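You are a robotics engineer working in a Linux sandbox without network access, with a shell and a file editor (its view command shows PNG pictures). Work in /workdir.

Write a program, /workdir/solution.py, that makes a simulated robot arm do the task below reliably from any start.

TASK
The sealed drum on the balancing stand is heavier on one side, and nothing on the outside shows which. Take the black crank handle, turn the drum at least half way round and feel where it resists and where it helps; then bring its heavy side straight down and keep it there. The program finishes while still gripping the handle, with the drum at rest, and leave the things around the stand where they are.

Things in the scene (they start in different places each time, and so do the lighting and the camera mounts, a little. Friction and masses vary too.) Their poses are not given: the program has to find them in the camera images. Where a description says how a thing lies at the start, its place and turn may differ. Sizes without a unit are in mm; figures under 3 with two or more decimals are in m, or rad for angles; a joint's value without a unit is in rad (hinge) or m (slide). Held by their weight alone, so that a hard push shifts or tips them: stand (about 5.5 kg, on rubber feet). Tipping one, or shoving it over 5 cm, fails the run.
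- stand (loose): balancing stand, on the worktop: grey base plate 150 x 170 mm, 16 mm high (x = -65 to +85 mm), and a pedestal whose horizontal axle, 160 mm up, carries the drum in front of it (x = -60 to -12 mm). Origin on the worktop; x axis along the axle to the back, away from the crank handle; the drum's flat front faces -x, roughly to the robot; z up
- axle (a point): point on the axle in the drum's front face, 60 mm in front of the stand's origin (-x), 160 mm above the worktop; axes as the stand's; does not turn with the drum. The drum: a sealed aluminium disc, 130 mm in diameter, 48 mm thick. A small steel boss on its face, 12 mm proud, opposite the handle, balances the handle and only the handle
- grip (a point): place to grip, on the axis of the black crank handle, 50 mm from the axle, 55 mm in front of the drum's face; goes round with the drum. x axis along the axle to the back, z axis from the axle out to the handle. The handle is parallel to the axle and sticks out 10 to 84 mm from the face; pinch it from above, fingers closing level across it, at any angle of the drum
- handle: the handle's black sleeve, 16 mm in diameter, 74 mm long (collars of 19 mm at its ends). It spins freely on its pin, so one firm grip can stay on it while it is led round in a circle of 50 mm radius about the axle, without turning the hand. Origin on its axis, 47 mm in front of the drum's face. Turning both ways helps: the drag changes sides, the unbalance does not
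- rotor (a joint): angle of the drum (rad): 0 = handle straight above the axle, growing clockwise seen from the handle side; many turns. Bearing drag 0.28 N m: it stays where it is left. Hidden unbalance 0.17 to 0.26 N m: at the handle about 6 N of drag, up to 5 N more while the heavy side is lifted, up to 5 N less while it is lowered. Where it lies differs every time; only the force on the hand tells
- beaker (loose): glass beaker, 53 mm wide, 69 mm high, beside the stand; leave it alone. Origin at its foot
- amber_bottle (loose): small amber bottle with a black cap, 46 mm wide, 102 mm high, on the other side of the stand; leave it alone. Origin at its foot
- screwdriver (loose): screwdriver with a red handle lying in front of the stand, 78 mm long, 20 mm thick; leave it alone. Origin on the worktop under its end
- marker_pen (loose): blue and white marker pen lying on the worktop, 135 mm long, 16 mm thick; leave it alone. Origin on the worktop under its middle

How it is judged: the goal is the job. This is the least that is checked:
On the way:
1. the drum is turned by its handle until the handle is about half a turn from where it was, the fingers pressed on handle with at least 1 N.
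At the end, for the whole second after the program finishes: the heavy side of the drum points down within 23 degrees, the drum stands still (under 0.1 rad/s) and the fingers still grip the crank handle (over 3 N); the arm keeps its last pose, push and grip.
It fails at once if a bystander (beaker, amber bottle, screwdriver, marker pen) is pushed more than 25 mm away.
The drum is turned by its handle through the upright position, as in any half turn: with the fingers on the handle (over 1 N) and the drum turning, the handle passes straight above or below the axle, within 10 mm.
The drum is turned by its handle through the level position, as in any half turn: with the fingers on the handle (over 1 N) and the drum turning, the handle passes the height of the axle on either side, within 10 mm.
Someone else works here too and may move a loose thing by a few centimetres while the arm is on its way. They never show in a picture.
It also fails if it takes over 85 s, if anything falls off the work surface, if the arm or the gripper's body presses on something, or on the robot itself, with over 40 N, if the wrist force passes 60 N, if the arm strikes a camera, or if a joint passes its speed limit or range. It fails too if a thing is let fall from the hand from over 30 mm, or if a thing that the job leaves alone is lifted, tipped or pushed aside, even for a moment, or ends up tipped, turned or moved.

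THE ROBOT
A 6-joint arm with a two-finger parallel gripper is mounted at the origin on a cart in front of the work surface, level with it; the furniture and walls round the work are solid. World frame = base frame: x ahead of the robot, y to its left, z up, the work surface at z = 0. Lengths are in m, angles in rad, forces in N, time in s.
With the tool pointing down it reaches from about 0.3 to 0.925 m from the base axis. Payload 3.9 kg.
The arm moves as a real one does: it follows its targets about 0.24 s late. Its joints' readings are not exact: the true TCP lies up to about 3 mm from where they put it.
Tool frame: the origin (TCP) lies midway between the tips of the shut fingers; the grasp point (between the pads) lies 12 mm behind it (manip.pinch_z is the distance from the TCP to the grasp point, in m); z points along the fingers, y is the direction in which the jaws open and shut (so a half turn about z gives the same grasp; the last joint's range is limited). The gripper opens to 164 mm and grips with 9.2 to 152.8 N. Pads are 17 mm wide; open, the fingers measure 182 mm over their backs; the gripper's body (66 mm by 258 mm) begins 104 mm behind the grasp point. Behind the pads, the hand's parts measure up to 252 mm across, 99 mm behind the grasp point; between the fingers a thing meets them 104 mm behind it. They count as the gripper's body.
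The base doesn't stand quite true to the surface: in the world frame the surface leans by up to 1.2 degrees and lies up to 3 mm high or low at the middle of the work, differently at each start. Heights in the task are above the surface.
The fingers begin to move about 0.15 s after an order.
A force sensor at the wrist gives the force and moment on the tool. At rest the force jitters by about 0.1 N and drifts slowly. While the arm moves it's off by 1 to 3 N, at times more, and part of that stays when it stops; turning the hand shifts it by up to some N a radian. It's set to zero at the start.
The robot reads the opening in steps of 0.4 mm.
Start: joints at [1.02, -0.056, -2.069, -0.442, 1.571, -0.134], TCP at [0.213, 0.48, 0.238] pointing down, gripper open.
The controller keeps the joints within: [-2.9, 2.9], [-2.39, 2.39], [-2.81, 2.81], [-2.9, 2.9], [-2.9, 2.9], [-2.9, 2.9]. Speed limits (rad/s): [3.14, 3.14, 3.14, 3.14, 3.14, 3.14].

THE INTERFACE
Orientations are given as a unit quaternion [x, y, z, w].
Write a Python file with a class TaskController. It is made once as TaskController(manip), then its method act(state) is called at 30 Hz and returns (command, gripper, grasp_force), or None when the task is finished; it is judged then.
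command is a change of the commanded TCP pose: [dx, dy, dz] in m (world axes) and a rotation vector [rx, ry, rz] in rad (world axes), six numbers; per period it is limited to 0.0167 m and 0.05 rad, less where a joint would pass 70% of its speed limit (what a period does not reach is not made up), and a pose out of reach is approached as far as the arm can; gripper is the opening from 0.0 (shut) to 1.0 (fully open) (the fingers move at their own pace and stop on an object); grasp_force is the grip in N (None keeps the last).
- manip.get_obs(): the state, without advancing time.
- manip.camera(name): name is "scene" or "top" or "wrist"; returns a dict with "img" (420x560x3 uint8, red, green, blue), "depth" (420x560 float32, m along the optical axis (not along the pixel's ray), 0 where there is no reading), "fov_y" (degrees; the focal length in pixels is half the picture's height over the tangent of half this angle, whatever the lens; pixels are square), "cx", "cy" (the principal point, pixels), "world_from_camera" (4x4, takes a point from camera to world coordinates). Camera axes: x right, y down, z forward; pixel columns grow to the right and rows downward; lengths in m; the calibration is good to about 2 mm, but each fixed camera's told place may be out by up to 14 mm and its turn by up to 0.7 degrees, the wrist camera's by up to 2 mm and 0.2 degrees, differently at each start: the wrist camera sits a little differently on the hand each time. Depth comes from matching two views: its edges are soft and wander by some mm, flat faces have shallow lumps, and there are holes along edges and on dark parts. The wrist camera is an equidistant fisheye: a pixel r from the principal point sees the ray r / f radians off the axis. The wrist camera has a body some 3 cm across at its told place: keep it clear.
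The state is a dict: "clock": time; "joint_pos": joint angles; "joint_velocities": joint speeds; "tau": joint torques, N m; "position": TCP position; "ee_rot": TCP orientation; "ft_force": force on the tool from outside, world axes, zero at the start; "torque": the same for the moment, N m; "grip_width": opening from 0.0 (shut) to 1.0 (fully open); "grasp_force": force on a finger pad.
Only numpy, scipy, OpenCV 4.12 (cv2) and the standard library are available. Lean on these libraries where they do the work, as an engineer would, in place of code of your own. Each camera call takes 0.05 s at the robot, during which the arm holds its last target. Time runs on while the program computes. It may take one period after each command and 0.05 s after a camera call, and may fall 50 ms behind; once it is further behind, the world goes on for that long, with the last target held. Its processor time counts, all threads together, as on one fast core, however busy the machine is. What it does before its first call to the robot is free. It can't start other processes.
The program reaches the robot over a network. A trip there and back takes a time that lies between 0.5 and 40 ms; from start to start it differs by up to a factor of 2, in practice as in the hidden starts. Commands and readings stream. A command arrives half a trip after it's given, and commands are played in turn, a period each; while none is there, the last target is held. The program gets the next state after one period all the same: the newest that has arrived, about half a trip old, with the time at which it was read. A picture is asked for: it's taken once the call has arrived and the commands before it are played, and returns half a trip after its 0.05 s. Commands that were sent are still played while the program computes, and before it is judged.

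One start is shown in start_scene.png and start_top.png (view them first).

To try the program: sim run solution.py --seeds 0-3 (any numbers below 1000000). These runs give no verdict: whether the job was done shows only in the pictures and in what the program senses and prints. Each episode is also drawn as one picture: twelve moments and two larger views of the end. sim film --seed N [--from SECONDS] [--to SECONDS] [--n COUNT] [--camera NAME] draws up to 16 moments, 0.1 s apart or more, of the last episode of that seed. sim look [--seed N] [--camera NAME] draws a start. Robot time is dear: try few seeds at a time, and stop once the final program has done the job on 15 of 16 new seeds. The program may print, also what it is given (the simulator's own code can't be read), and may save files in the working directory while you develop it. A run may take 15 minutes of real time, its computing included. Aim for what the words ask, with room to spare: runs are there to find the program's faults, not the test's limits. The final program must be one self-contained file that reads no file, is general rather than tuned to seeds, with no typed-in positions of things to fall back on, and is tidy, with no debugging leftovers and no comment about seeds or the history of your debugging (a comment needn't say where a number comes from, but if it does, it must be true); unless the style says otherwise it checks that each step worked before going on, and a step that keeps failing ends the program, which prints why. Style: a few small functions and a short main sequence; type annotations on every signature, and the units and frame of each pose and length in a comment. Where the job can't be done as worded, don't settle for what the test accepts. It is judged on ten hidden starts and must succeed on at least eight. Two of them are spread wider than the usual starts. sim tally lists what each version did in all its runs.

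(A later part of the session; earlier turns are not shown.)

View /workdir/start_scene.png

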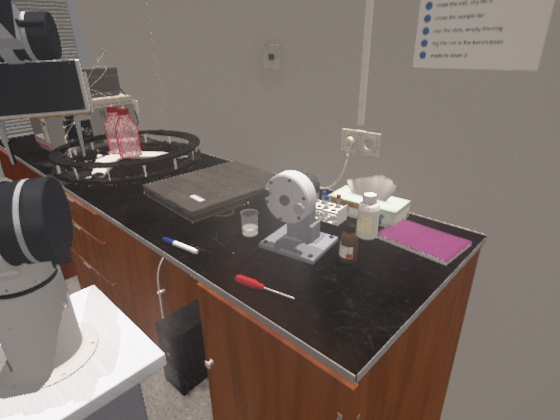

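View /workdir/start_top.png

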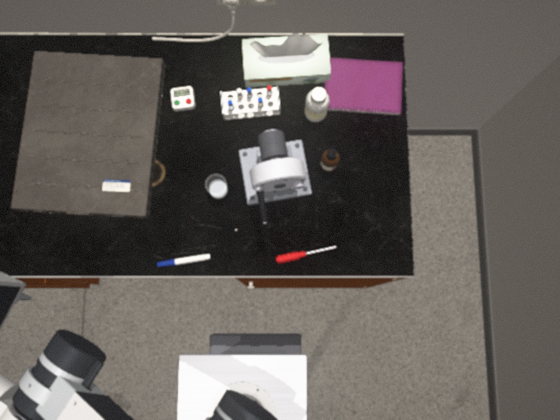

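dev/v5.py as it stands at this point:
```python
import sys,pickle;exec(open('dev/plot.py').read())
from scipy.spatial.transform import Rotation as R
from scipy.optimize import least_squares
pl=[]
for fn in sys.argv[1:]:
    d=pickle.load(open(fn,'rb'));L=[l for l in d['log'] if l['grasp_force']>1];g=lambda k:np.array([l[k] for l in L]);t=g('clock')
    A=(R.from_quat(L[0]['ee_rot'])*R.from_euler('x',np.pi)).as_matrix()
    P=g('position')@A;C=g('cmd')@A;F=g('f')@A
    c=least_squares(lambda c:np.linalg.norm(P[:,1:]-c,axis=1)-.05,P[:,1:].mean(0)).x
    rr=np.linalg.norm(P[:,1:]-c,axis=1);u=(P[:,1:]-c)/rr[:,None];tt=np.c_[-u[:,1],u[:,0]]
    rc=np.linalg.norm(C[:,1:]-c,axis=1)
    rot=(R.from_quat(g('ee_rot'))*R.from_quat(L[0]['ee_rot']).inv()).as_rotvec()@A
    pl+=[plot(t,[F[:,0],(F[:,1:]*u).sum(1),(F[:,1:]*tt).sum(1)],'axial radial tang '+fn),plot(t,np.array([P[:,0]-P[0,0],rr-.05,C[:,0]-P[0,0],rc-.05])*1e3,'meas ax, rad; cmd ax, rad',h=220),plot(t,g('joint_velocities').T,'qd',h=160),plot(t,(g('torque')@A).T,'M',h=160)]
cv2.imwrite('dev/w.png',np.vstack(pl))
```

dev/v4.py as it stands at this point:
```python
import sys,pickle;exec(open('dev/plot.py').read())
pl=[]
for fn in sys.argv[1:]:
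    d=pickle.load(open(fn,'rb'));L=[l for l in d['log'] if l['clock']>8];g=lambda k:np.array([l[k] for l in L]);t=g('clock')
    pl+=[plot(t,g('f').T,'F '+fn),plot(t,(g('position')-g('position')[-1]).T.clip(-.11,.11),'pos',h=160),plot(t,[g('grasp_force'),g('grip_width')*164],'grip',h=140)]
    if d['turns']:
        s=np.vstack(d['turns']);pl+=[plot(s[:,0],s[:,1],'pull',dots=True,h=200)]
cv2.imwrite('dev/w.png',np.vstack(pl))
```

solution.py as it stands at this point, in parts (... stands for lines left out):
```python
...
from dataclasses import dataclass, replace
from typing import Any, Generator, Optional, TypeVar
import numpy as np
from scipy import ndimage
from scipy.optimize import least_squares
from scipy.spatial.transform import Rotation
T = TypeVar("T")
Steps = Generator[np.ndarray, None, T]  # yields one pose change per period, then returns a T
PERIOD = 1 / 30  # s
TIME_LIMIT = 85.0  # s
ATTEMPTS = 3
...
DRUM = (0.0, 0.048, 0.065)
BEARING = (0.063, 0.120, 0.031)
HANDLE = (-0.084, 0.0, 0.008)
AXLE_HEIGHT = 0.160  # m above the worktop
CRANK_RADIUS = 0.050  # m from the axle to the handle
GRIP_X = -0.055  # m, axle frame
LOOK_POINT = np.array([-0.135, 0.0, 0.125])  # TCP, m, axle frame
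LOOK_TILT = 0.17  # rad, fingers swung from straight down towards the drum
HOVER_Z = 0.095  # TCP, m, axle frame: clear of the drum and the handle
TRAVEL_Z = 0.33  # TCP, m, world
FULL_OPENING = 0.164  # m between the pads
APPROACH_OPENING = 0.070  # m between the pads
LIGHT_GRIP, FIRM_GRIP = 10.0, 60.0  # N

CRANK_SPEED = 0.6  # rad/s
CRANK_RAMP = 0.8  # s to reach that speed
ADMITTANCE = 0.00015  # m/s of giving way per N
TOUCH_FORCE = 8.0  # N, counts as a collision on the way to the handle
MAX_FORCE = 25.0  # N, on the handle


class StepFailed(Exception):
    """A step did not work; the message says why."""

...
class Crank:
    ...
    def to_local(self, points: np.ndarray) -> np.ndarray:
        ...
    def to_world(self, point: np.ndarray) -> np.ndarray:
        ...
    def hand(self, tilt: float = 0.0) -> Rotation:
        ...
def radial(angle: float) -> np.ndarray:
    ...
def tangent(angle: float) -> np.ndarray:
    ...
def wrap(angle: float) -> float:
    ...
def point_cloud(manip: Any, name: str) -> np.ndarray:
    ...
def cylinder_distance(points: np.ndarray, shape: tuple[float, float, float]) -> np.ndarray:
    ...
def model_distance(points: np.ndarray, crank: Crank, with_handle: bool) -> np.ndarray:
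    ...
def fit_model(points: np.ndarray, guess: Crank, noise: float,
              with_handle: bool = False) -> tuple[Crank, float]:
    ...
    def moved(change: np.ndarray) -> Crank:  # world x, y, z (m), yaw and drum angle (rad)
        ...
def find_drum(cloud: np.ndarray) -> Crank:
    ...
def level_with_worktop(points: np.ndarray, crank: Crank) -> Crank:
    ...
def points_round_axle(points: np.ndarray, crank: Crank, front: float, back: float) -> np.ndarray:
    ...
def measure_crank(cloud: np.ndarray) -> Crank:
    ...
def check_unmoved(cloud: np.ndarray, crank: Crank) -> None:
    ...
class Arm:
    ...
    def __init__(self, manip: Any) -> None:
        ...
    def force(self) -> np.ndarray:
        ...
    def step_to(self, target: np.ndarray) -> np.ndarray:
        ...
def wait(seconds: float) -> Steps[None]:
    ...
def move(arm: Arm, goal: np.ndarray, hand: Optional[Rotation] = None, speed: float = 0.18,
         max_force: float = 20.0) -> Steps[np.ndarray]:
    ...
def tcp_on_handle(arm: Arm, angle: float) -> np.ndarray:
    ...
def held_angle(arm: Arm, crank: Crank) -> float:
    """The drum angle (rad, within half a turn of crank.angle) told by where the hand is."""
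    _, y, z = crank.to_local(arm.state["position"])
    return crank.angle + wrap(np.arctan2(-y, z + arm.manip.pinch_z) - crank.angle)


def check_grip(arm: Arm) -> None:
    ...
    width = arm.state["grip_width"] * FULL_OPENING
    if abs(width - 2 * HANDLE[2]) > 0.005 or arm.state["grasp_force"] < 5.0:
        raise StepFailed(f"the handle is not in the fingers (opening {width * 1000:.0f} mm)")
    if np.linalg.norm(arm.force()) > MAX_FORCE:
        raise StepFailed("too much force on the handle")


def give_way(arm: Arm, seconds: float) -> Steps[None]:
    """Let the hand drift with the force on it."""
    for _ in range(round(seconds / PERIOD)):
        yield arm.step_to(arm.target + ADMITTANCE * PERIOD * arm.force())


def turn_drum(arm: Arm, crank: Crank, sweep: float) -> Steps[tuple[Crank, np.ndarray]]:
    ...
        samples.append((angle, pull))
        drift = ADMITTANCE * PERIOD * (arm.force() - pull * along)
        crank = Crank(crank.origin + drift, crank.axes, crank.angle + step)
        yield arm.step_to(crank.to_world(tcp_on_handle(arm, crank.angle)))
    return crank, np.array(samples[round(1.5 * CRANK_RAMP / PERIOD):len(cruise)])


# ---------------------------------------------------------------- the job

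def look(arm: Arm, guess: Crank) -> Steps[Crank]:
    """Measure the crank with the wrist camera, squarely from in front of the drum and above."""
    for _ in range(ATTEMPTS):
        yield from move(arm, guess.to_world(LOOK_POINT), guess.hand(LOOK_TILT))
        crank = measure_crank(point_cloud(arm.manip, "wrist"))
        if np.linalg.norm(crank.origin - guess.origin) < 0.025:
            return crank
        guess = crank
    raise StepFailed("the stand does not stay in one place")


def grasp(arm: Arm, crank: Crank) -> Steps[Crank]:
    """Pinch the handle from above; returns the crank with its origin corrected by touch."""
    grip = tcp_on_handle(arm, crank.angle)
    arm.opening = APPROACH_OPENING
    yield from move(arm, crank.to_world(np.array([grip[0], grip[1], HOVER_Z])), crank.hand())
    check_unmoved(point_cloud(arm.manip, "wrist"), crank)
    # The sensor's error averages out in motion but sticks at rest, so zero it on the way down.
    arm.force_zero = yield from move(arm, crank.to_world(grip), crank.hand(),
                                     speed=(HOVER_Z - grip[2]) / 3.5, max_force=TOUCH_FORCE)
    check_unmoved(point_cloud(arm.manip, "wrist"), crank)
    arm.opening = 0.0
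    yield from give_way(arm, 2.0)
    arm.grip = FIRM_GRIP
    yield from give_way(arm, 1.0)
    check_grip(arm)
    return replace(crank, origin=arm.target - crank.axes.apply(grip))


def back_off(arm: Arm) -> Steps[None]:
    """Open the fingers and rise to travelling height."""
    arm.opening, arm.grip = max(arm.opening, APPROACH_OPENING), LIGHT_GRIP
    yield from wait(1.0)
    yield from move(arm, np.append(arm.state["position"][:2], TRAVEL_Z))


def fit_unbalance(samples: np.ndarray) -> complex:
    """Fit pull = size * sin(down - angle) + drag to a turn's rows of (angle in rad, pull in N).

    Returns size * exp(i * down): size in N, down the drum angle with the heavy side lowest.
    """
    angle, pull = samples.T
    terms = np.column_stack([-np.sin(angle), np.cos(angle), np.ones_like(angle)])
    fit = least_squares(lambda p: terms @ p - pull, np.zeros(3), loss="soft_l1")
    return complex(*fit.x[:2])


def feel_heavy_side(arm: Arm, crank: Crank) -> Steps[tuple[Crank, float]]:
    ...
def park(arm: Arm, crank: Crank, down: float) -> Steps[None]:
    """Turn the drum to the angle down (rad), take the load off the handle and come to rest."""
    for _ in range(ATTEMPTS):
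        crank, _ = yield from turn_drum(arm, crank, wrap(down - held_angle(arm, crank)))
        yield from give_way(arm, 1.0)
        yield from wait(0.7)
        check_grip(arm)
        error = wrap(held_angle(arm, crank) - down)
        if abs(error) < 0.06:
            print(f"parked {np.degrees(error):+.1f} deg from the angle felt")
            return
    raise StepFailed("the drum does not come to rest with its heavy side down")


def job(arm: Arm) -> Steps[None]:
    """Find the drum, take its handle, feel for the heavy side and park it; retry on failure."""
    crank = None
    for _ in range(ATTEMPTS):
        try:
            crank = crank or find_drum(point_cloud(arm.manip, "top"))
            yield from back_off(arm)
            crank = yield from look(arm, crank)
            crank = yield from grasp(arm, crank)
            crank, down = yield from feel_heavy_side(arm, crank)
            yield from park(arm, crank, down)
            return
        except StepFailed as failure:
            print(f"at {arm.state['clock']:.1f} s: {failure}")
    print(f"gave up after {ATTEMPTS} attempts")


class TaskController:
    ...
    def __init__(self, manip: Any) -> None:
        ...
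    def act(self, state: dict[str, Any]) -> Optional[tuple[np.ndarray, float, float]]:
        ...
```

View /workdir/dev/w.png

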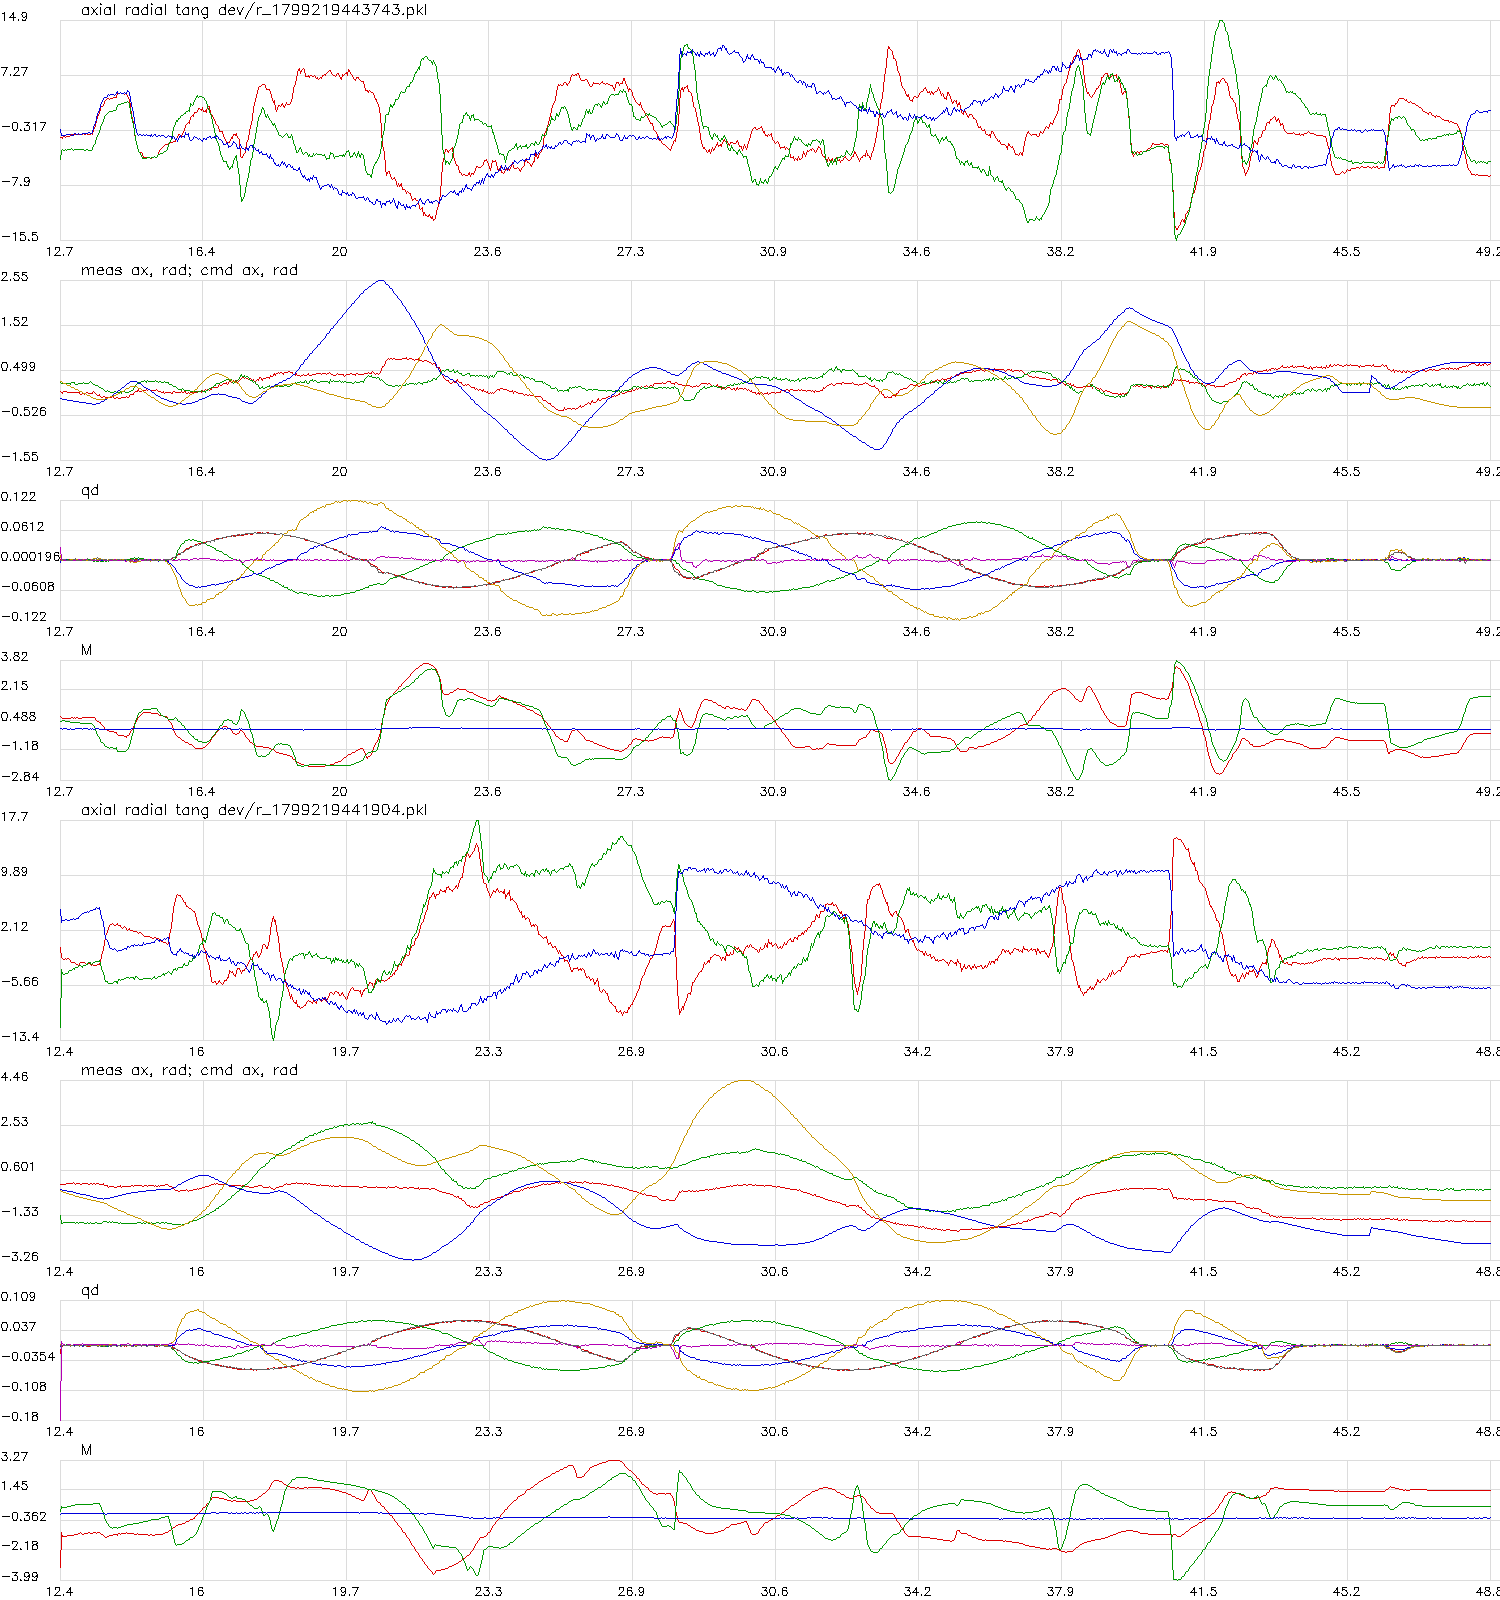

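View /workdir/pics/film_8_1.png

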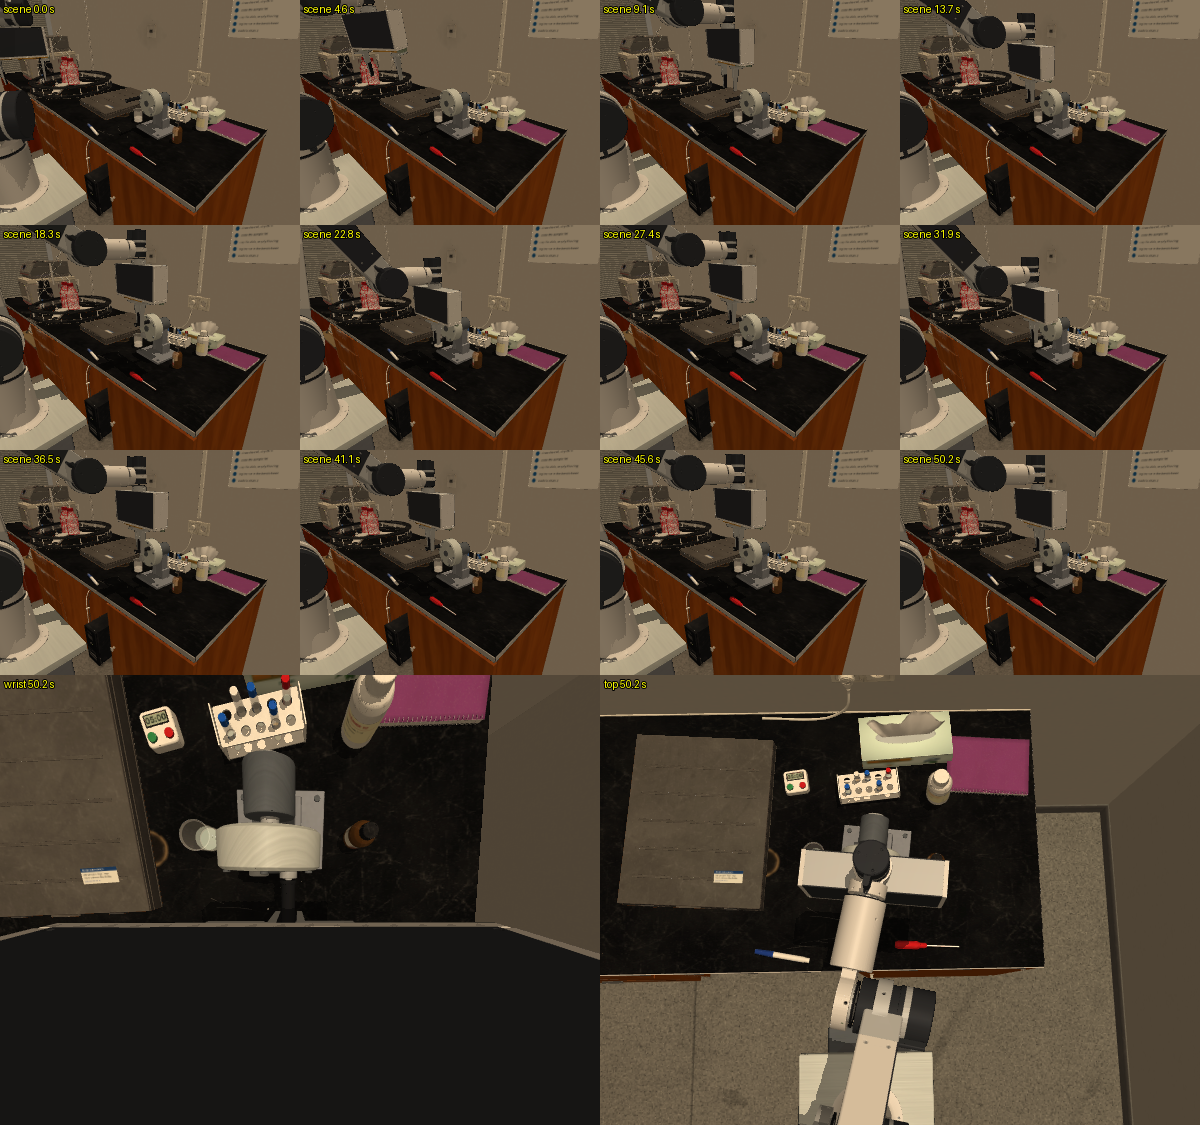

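```bash
cd /workdir; cat > dev/v6.py <<'E'
import sys,pickle;exec(open('dev/plot.py').read())
from scipy.spatial.transform import Rotation as R
pl=[]
for fn in sys.argv[1:]:
    d=pickle.load(open(fn,'rb'));L=[l for l in d['log'] if l['clock']>8.5];g=lambda k:np.array([l[k] for l in L]);t=g('clock')
    A=(R.from_quat(L[0]['ee_rot'])*R.from_euler('x',np.pi)).as_matrix()
    P=g('position')@A;C=g('cmd')@A;F=g('f')@A
    best=min((np.std(np.array([np.interp(t-lag,t,c) for c in C.T]).T-P,axis=0).sum(),lag) for lag in np.arange(.1,.4,.005));print(best);lag=best[1]
    E=P-np.array([np.interp(t-lag,t,c) for c in C.T]).T
    rot=(R.from_quat(g('ee_rot'))*R.from_quat(L[0]['ee_rot']).inv()).as_rotvec()@A
    pl+=[plot(t,F.T,'F'),plot(t,E.T*1e3,'meas-cmd'),plot(t,rot.T*1e3,'rot mrad',h=200)]
    for i,f in enumerate(g('ft_force')): pass
cv2.imwrite('dev/w.png',np.vstack(pl))
for n,v in d['views']: print(n)
E
python3 dev/v6.py $(ls -t dev/r_*|head -2)
```

View /workdir/dev/w.png

```text
(np.float64(0.002850581519812726), np.float64(0.3350000000000002))
(np.float64(0.0032627073356728117), np.float64(0.3550000000000002))
top
wrist
wrist
wrist
```

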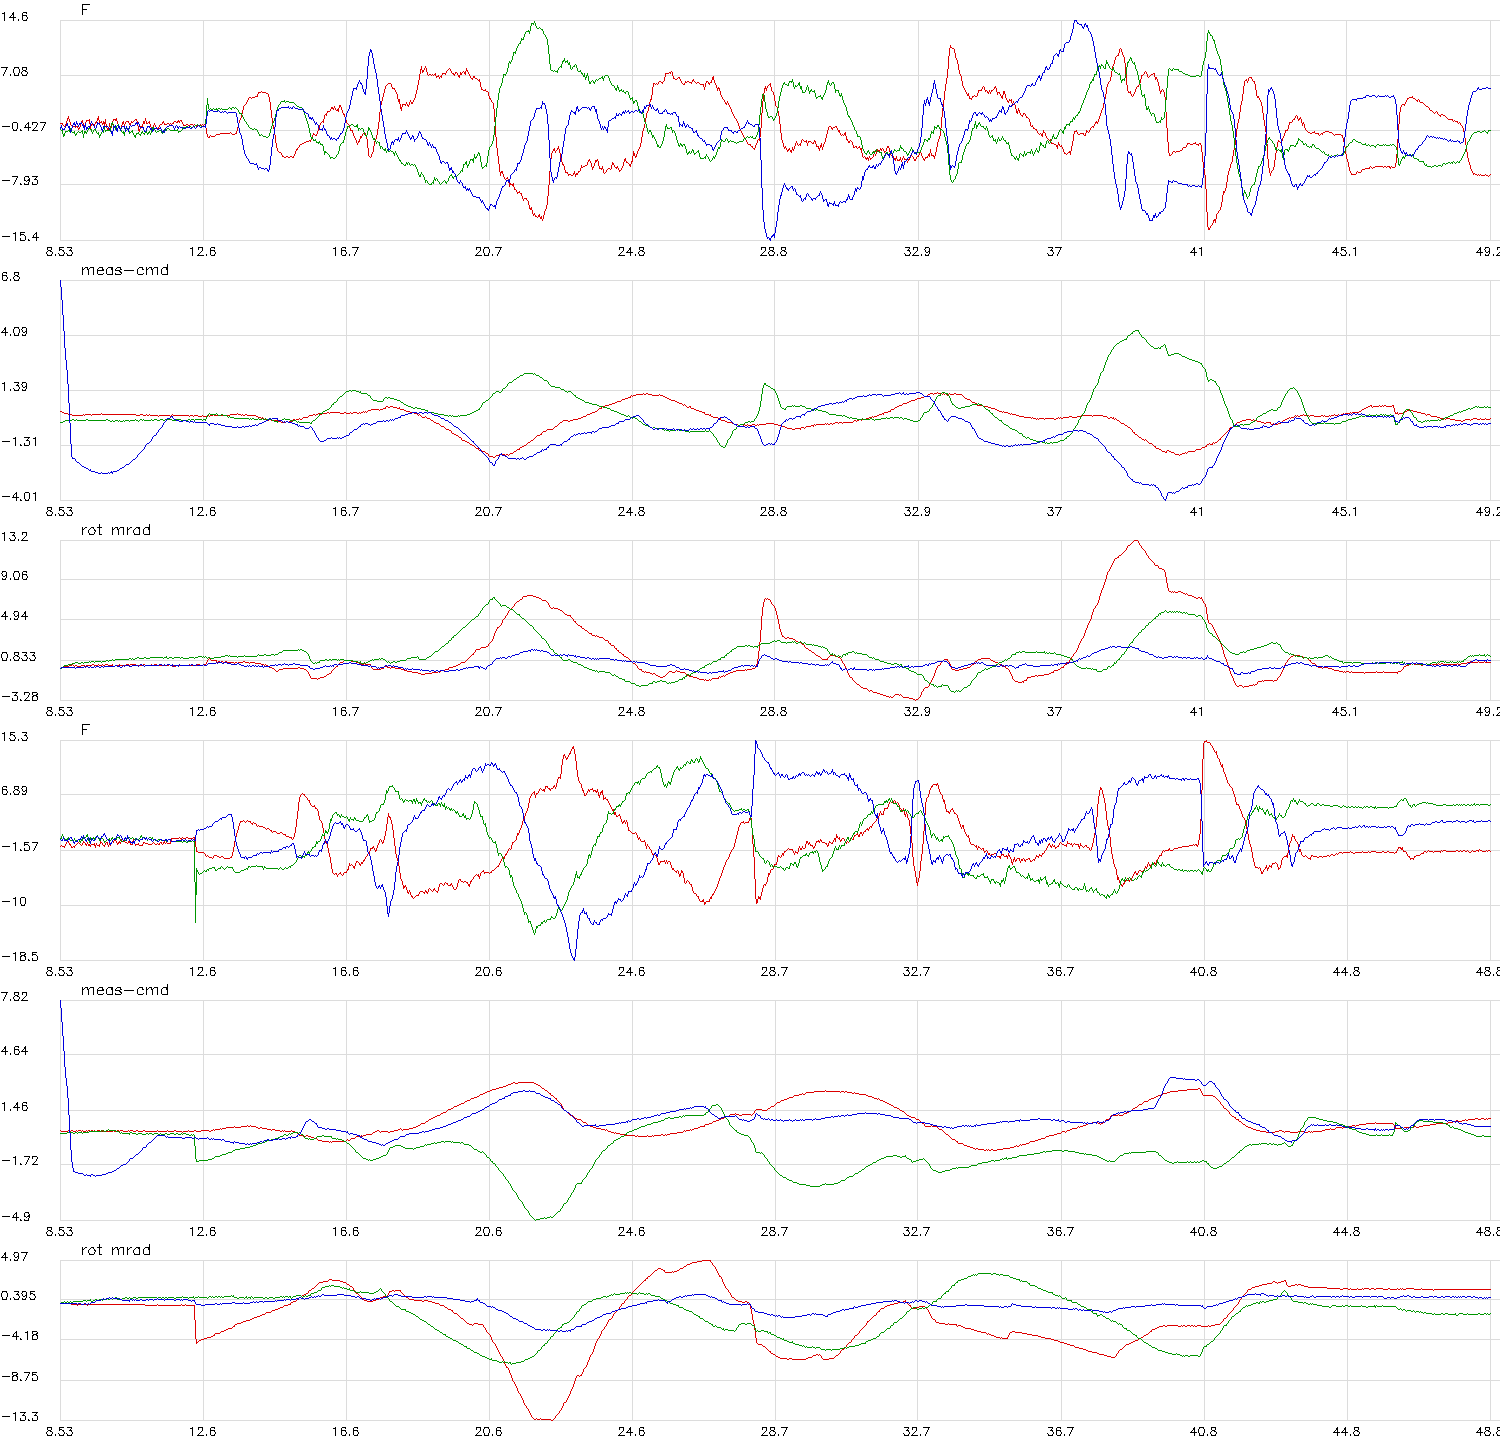

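```bash
cd /workdir; cat > dev/v7.py <<'E'
import sys,pickle,numpy as np
from scipy.spatial.transform import Rotation as R
np.set_printoptions(precision=3,suppress=True)
for fn in sys.argv[1:]:
    d=pickle.load(open(fn,'rb'));L=[l for l in d['log'] if l['grasp_force']>30];g=lambda k:np.array([l[k] for l in L]);t=g('clock')
    p=g('position').mean(0);A=R.from_euler('z',np.arctan2(p[1],p[0])).as_matrix()
    P=g('position')@A;C=g('cmd')@A;F=g('f')@A
    rot=(R.from_quat(g('ee_rot'))*R.from_quat(L[0]['ee_rot']).inv()).as_rotvec()@A
    S=np.tanh(g('joint_velocities')[:,:5]/.004)
    for lag in (.25,.3,.35):
        E=(P-np.array([np.interp(t-lag,t,c) for c in C.T]).T)*1e3
        X=np.c_[F,S,np.ones(len(t))];B=np.linalg.lstsq(X,E,rcond=None)[0];print(lag,(E-X@B).std(0));print(B.T)
        w,v=np.linalg.eigh((B[:3]+B[:3].T)/2);print(w,v[:,0])
    # lever from TCP to the joint-4 axis, from joint velocities
    q=g('joint_pos');X=np.c_[np.cos(q[:,1]),np.sin(q[:,1]),np.cos(q[:,1]-q[:,2]),np.sin(q[:,1]-q[:,2]),np.ones(len(t))]
    print('q',q[0],np.linalg.lstsq(X,np.c_[np.hypot(P[:,0],P[:,1]),P[:,2]],rcond=None)[0].T)
    print('lever',np.linalg.lstsq(np.c_[rot[:,1],np.ones(len(t))],E/1e3,rcond=None)[0][0])
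E
python3 dev/v7.py $(ls -t dev/r_*|head -2)
```

```text
0.25 [0.629 0.666 0.815]
[[ 0.009 -0.12   0.031  0.474  0.032 -0.442  0.    -0.018 -0.238]
 [ 0.029  0.234  0.036 -1.125  0.119  0.208  0.289 -0.083  0.554]
 [-0.019 -0.125  0.047  0.221  0.696 -0.747 -0.145 -0.038 -0.565]]
[0.    0.037 0.253] [0.977 0.202 0.067]
0.3 [0.611 0.612 0.766]
[[ 0.017 -0.109  0.037  0.189  0.126 -0.326  0.023 -0.037 -0.218]
 [ 0.024  0.21   0.021 -0.432 -0.12  -0.059  0.23  -0.055  0.514]
 [-0.027 -0.136  0.029  0.298  0.303 -0.219 -0.012  0.025 -0.584]]
[0.004 0.017 0.235] [0.771 0.313 0.555]
0.35 [0.613 0.664 0.795]
[[ 0.024 -0.097  0.043 -0.093  0.219 -0.207  0.04  -0.063 -0.199]
 [ 0.021  0.185  0.008  0.252 -0.362 -0.329  0.18  -0.009  0.478]
 [-0.039 -0.149  0.008  0.384 -0.082  0.308  0.12   0.077 -0.61 ]]
[-0.019  0.02   0.216] [0.273 0.359 0.893]
q [-0.319  0.055 -2.308 -0.784  1.577 -0.613] [[ 0.173  0.411  0.042  0.302  0.12 ]
 [ 0.562 -0.005  0.387 -0.037 -0.125]]
lever [-0.328  0.155 -0.255]
0.25 [0.383 0.776 0.592]
[[ 0.158  0.021  0.133  0.124  0.321 -0.464  0.241 -0.042  0.715]
 [-0.049  0.196  0.007 -1.678 -0.965 -0.131 -0.287  0.061 -1.152]
 [ 0.149 -0.009  0.171  0.255  1.213 -0.854  0.379 -0.118  0.665]]
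[0.023 0.195 0.307] [ 0.723  0.055 -0.688]
0.3 [0.383 0.664 0.504]
[[ 0.161  0.019  0.131  0.183  0.324 -0.419  0.218 -0.028  0.719]
 [-0.072  0.169 -0.003 -0.857 -0.716  0.269 -0.442  0.092 -1.115]
 [ 0.133 -0.009  0.137  0.237  0.586 -0.318  0.088 -0.066  0.73 ]]
[0.016 0.166 0.286] [ 0.678  0.089 -0.73 ]
0.35 [0.386 0.711 0.565]
[[ 0.163  0.016  0.128  0.241  0.324 -0.374  0.194 -0.009  0.724]
 [-0.091  0.143 -0.01  -0.033 -0.486  0.646 -0.586  0.163 -1.084]
 [ 0.11  -0.009  0.103  0.219 -0.036  0.248 -0.219 -0.017  0.794]]
[0.008 0.135 0.266] [ 0.623  0.116 -0.774]
q [-0.077  0.02  -2.214 -0.642  1.563  0.019] [[ 0.356  0.41   0.05   0.273 -0.038]
 [ 0.75  -0.013  0.404 -0.08  -0.27 ]]
lever [-0.374  0.203 -0.226]
```

```bash
cd /workdir; python3 - <<'E'
s=open('solution.py').read()
def rep(a,b):
    global s
    assert s.count(a)==1,a
    s=s.replace(a,b)
def between(a,b,new):
    global s
    i=s.index(a);j=s.index(b,i);s=s[:i]+new+s[j:]
rep('''CRANK_SPEED = 0.6  # rad/s
CRANK_RAMP = 0.8  # s to reach that speed
ADMITTANCE = 0.00015  # m/s of giving way per N
''','''CRANK_SPEED = 0.5  # rad/s
CRANK_RAMP = 1.0  # s to reach that speed
# The arm is stiff along the line from its wrist to the TCP and soft across it, so to settle
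# equally fast in all directions the hand gives way slowly along that line and quickly across.
STIFF_LINE = (0.57, -0.82)  # unit vector: away from the base axis, up
GIVE_STIFF, GIVE_SOFT = 0.00004, 0.00040  # m/s per N
''')
between('def give_way','# ---------------------------------------------------------------- the job','''def give(arm: Arm, force: np.ndarray) -> np.ndarray:
    """How far (m, world) the hand gives way in one period to a force (N, world)."""
    outward = arm.target[:2] / np.linalg.norm(arm.target[:2])
    line = np.append(STIFF_LINE[0] * outward, STIFF_LINE[1])
    return PERIOD * (GIVE_SOFT * force + (GIVE_STIFF - GIVE_SOFT) * (force @ line) * line)


def relax(arm: Arm, seconds: float) -> Steps[None]:
    """Let the hand drift gently with the force on it."""
    for _ in range(round(seconds / PERIOD)):
        yield arm.step_to(arm.target + 0.4 * give(arm, arm.force()))


def turn_drum(arm: Arm, crank: Crank, sweep: float) -> Steps[np.ndarray]:
    """Lead the handle round by sweep (rad), giving way to forces across its path.

    Returns rows of TCP position (m, world) and force (N, world) from the run at full speed.
    """
    cruise = np.ones(max(1, round(abs(sweep) / CRANK_SPEED / PERIOD)))
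    speeds = np.convolve(cruise, np.hanning(round(CRANK_RAMP / PERIOD)))
    speeds = np.pad(speeds, (0, round(0.4 / PERIOD)))  # lets the arm catch up
    angle = held_angle(arm, crank)
    samples = []
    for step in sweep * speeds / speeds.sum():
        check_grip(arm)
        samples.append(np.concatenate([arm.state["position"], arm.force()]))
        along = crank.axes.apply(tangent(held_angle(arm, crank)))
        across = np.eye(3) - np.outer(along, along)
        chord = crank.axes.apply(CRANK_RADIUS * (radial(angle + step) - radial(angle)))
        yield arm.step_to(arm.target + chord + across @ give(arm, across @ arm.force()))
        angle += step
    return np.array(samples[round(1.3 * CRANK_RAMP / PERIOD):len(cruise)])


''')
rep('''    """The drum angle (rad, within half a turn of crank.angle) told by where the hand is."""
    _, y, z = crank.to_local(arm.state["position"])
    return crank.angle + wrap(np.arctan2(-y, z + arm.manip.pinch_z) - crank.angle)
''','''    """The drum angle (rad) told by where the hand holding the handle is."""
    _, y, z = crank.to_local(arm.state["position"])
    return np.arctan2(-y, z + arm.manip.pinch_z)
''')
rep('''def grasp(arm: Arm, crank: Crank) -> Steps[Crank]:
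    """Pinch the handle from above; returns the crank with its origin corrected by touch."""''','''def grasp(arm: Arm, crank: Crank) -> Steps[None]:
    """Pinch the handle from above, unless the stand turns out to have been moved."""''')
rep("give_way(arm, 2.0)","relax(arm, 1.7)")
rep('''    yield from give_way(arm, 1.0)
    check_grip(arm)
    return replace(crank, origin=arm.target - crank.axes.apply(grip))
''','''    yield from relax(arm, 0.5)
    check_grip(arm)
''')
between('def fit_unbalance','def job','''def centre_on_path(arm: Arm, crank: Crank, path: np.ndarray) -> Crank:
    """Shift the axle to the centre of the circle of TCP positions (m, world) from a full turn."""
    held = crank.to_local(path)[:, 1:] + [0.0, arm.manip.pinch_z]
    fit = least_squares(lambda centre: np.linalg.norm(held - centre, axis=1) - CRANK_RADIUS,
                        np.zeros(2))
    if np.sqrt(np.mean(fit.fun ** 2)) > 0.004 or np.linalg.norm(fit.x) > 0.012:
        raise StepFailed("the hand did not go round the axle")
    return replace(crank, origin=crank.to_world(np.append(0.0, fit.x)))


def fit_unbalance(arm: Arm, crank: Crank, samples: np.ndarray) -> complex:
    """Fit pull = size * sin(down - angle) + drag to the rows that turn_drum returns.

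    The pull is the force on the hand along the handle's path. Returns size * exp(i * down):
    size in N, down the drum angle (rad) at which the heavy side is lowest.
    """
    _, y, z = crank.to_local(samples[:, :3]).T
    angles = np.arctan2(-y, z + arm.manip.pinch_z)
    pull = np.sum(samples[:, 3:] * crank.axes.apply([tangent(a) for a in angles]), axis=1)
    terms = np.column_stack([-np.sin(angles), np.cos(angles), np.ones_like(angles)])
    fit = least_squares(lambda p: terms @ p - pull, np.zeros(3), loss="soft_l1")
    return complex(*fit.x[:2])


def feel_heavy_side(arm: Arm, crank: Crank) -> Steps[tuple[Crank, float]]:
    """Turn once round each way; returns the re-centred crank and the angle (rad) to park at."""
    found = []
    for direction in (1, -1):
        samples = yield from turn_drum(arm, crank, direction * 2.1 * np.pi)
        crank = centre_on_path(arm, crank, samples[:, :3])
        found.append(fit_unbalance(arm, crank, samples))
    size, down = abs(np.mean(found)), float(np.angle(np.mean(found)))
    spread = abs(np.angle(found[0] / found[1]))
    print(f"unbalance {size:.1f} N at the handle, lowest at {np.degrees(down):.0f} deg; "
          f"the two turns differ by {np.degrees(spread):.0f} deg")
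    if not 2.0 < size < 7.5 or spread > 0.5:
        raise StepFailed("the two turns give no clear heavy side")
    return crank, down


def park(arm: Arm, crank: Crank, down: float) -> Steps[None]:
    """Turn the drum to the angle down (rad), ease the load on the handle and come to rest."""
    for _ in range(ATTEMPTS):
        yield from turn_drum(arm, crank, wrap(down - held_angle(arm, crank)))
        yield from relax(arm, 0.7)
        yield from wait(0.6)
        settled = held_angle(arm, crank)
        yield from wait(0.5)
        check_grip(arm)
        angle = held_angle(arm, crank)
        if abs(wrap(angle - down)) < 0.07 and abs(wrap(angle - settled)) < 0.015:
            print(f"parked {np.degrees(wrap(angle - down)):+.1f} deg from that angle")
            return
    raise StepFailed("the drum does not come to rest with its heavy side down")


''')
rep("crank = yield from grasp","yield from grasp")
open('solution.py','w').write(s)
w=open('dev/wrap.py').read()
i=w.index('def fit_unb');j=w.index('class _M')
w=w[:i]+'''def fit_unbalance(arm,crank,S):
    u=_fu(arm,crank,S);q=crank.to_local(S[:,:3]);a=np.arctan2(-q[:,1],q[:,2]+.0115);F=S[:,3:]@crank.axes.as_matrix()
    p=np.sum(F*[tangent(x) for x in a],1);fr=np.sum(F*[radial(x) for x in a],1)
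    _LOG['turns'].append(np.c_[a,p]);r=p-abs(u)*np.sin(np.angle(u)-a)
    print('  turn %.2f N %.1f deg drag %.2f rms %.2f | radial rms %.1f max %.1f axial rms %.1f max %.1f lat max %.1f | circ %.2f mm'%(abs(u),np.angle(u,deg=True),r.mean(),r.std(),np.sqrt(np.mean(fr**2)),abs(fr).max(),np.sqrt(np.mean(F[:,0]**2)),abs(F[:,0]).max(),abs(F[:,1]).max(),1e3*np.std(np.hypot(q[:,1],q[:,2]+.0115))),crank.origin.round(4));return u
'''+w[j:]
open('dev/wrap.py','w').write(w)
E
cat solution.py dev/wrap.py > dev/run.py; sim run dev/run.py --seeds 0-1; python3 dev/v5.py $(ls -t dev/r_*|head -2)
```

View /workdir/dev/w.png

```text
seed 0: ran (84.9 s, 0.27 s of it while the program computed)
  peaks (forces smoothed over 0.04 s; joint_speed as a share of its limit): {'wrist_N': 25.29, 'joint_speed': 0.3}
  printed:
      find [ 0.5419 -0.0266  0.1671] [0.    0.    0.281]
      find [ 0.5302 -0.0268  0.1666] [0.    0.    0.304]
      fit 9395 [ 0.5301 -0.0264  0.1667] [0.01  0.002 0.295] 1.966 share 0.91 shift [0.     0.0004 0.0001]
      fit 10924 [ 0.5306 -0.026   0.1663] [0.01  0.003 0.28 ] 1.966 share 0.94 shift [ 0.0006  0.0002 -0.0003]
      fit 26614 [ 0.5325 -0.0255  0.1646] [0.01  0.003 0.284] 1.966 share 0.93 shift [ 0.0025  0.0001 -0.0021]
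      turn 4.64 N -147.3 deg drag -5.83 rms 0.31 | radial rms 3.1 max 8.6 axial rms 3.3 max 6.3 lat max 10.6 | circ 0.08 mm [ 0.5301 -0.0262  0.167 ]
      turn 4.47 N -147.3 deg drag 5.83 rms 0.30 | radial rms 5.3 max 14.8 axial rms 3.5 max 11.4 lat max 14.8 | circ 0.12 mm [ 0.5301 -0.0262  0.1668]
    unbalance 4.6 N at the handle, lowest at -147 deg; the two turns differ by 0 deg
    at 46.4 s: too much force on the handle
      find [ 0.5287 -0.0249  0.1665] [0.    0.    0.285]
      fit 9221 [ 0.529  -0.0248  0.1667] [0.01  0.002 0.284] 3.099 share 0.90 shift [0.0002 0.     0.0002]
      fit 11017 [ 0.5312 -0.0248  0.1664] [0.01  0.002 0.289] 3.099 share 0.95 shift [ 0.0021 -0.0007 -0.0003]
      fit 36153 [ 0.531  -0.0242  0.164 ] [0.01  0.002 0.279] 3.099 share 0.96 shift [ 0.0022  0.     -0.0027]
      turn 4.59 N -147.1 deg drag -5.78 rms 0.31 | radial rms 6.2 max 22.3 axial rms 4.3 max 11.0 lat max 10.2 | circ 0.14 mm [ 0.5289 -0.0247  0.1667]
    at 75.1 s: too much force on the handle
      find [ 0.5285 -0.0251  0.1667] [0.    0.    0.286]
      fit 9176 [ 0.5288 -0.025   0.1667] [0.01  0.002 0.284] 2.838 share 0.90 shift [0.0004 0.     0.    ]
      fit 10994 [ 0.5301 -0.0241  0.1665] [0.01  0.002 0.271] 2.838 share 0.93 shift [ 0.0015  0.0005 -0.0002]
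    gave up: out of time
    /workdir/dev/r_1799219668690.pkl
seed 1: ran (84.86 s, 0.19 s of it while the program computed)
  peaks (forces smoothed over 0.04 s; joint_speed as a share of its limit): {'wrist_N': 25.81, 'joint_speed': 0.28}
  printed:
      find [ 0.5527 -0.0086  0.1517] [ 0.     0.    -0.111]
      find [ 0.5593 -0.0218  0.1587] [ 0.     0.    -0.085]
      fit 9977 [ 0.5589 -0.0213  0.1595] [-0.007  0.02  -0.096] -1.178 share 0.92 shift [-0.0005  0.0005  0.0009]
      fit 11225 [ 0.5598 -0.0217  0.1595] [-0.007  0.02  -0.088] -1.178 share 0.94 shift [ 0.0009 -0.0004 -0.    ]
      fit 21147 [ 0.5605 -0.0214  0.1591] [-0.007  0.02  -0.087] -1.178 share 0.94 shift [ 0.0016  0.     -0.0004]
      turn 4.75 N 30.0 deg drag -5.87 rms 0.33 | radial rms 4.9 max 15.7 axial rms 5.2 max 15.4 lat max 13.0 | circ 0.35 mm [ 0.5588 -0.0225  0.1589]
      turn 4.86 N 27.7 deg drag 5.73 rms 0.34 | radial rms 6.6 max 19.5 axial rms 5.5 max 14.2 lat max 10.3 | circ 0.09 mm [ 0.5589 -0.0217  0.159 ]
    unbalance 4.8 N at the handle, lowest at 29 deg; the two turns differ by 2 deg
    at 46.0 s: too much force on the handle
      find [ 0.559  -0.0205  0.1586] [ 0.     0.    -0.101]
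      fit 9525 [ 0.5588 -0.0205  0.1594] [-0.007  0.02  -0.104] -0.036 share 0.94 shift [-0.0003  0.      0.0009]
      fit 11286 [ 0.5593 -0.0207  0.1594] [-0.007  0.02  -0.103] -0.036 share 0.95 shift [ 0.0006 -0.0001 -0.    ]
      fit 16823 [ 0.5601 -0.0206  0.1591] [-0.007  0.02  -0.1  ] -0.036 share 0.94 shift [ 0.0013  0.     -0.0003]
    at 65.6 s: too much force on the handle
      find [ 0.5564 -0.0132  0.1585] [ 0.     0.    -0.149]
      fit 9258 [ 0.5563 -0.0129  0.1594] [-0.008  0.019 -0.152] -3.068 share 0.90 shift [-0.0002  0.0003  0.0009]
      fit 11261 [ 0.5566 -0.0134  0.1594] [-0.008  0.019 -0.143] -3.068 share 0.94 shift [ 0.0003 -0.0004 -0.    ]
      fit 37999 [ 0.5564 -0.0125  0.1585] [-0.008  0.019 -0.146] -3.068 share 0.95 shift [ 0.      0.0005 -0.0009]
    gave up: out of time
    /workdir/dev/r_1799219663964.pkl
seed 0 drawn, picture: /workdir/pics/film_10_0.png
seed 1 drawn, picture: /workdir/pics/film_10_1.png
2 run
```

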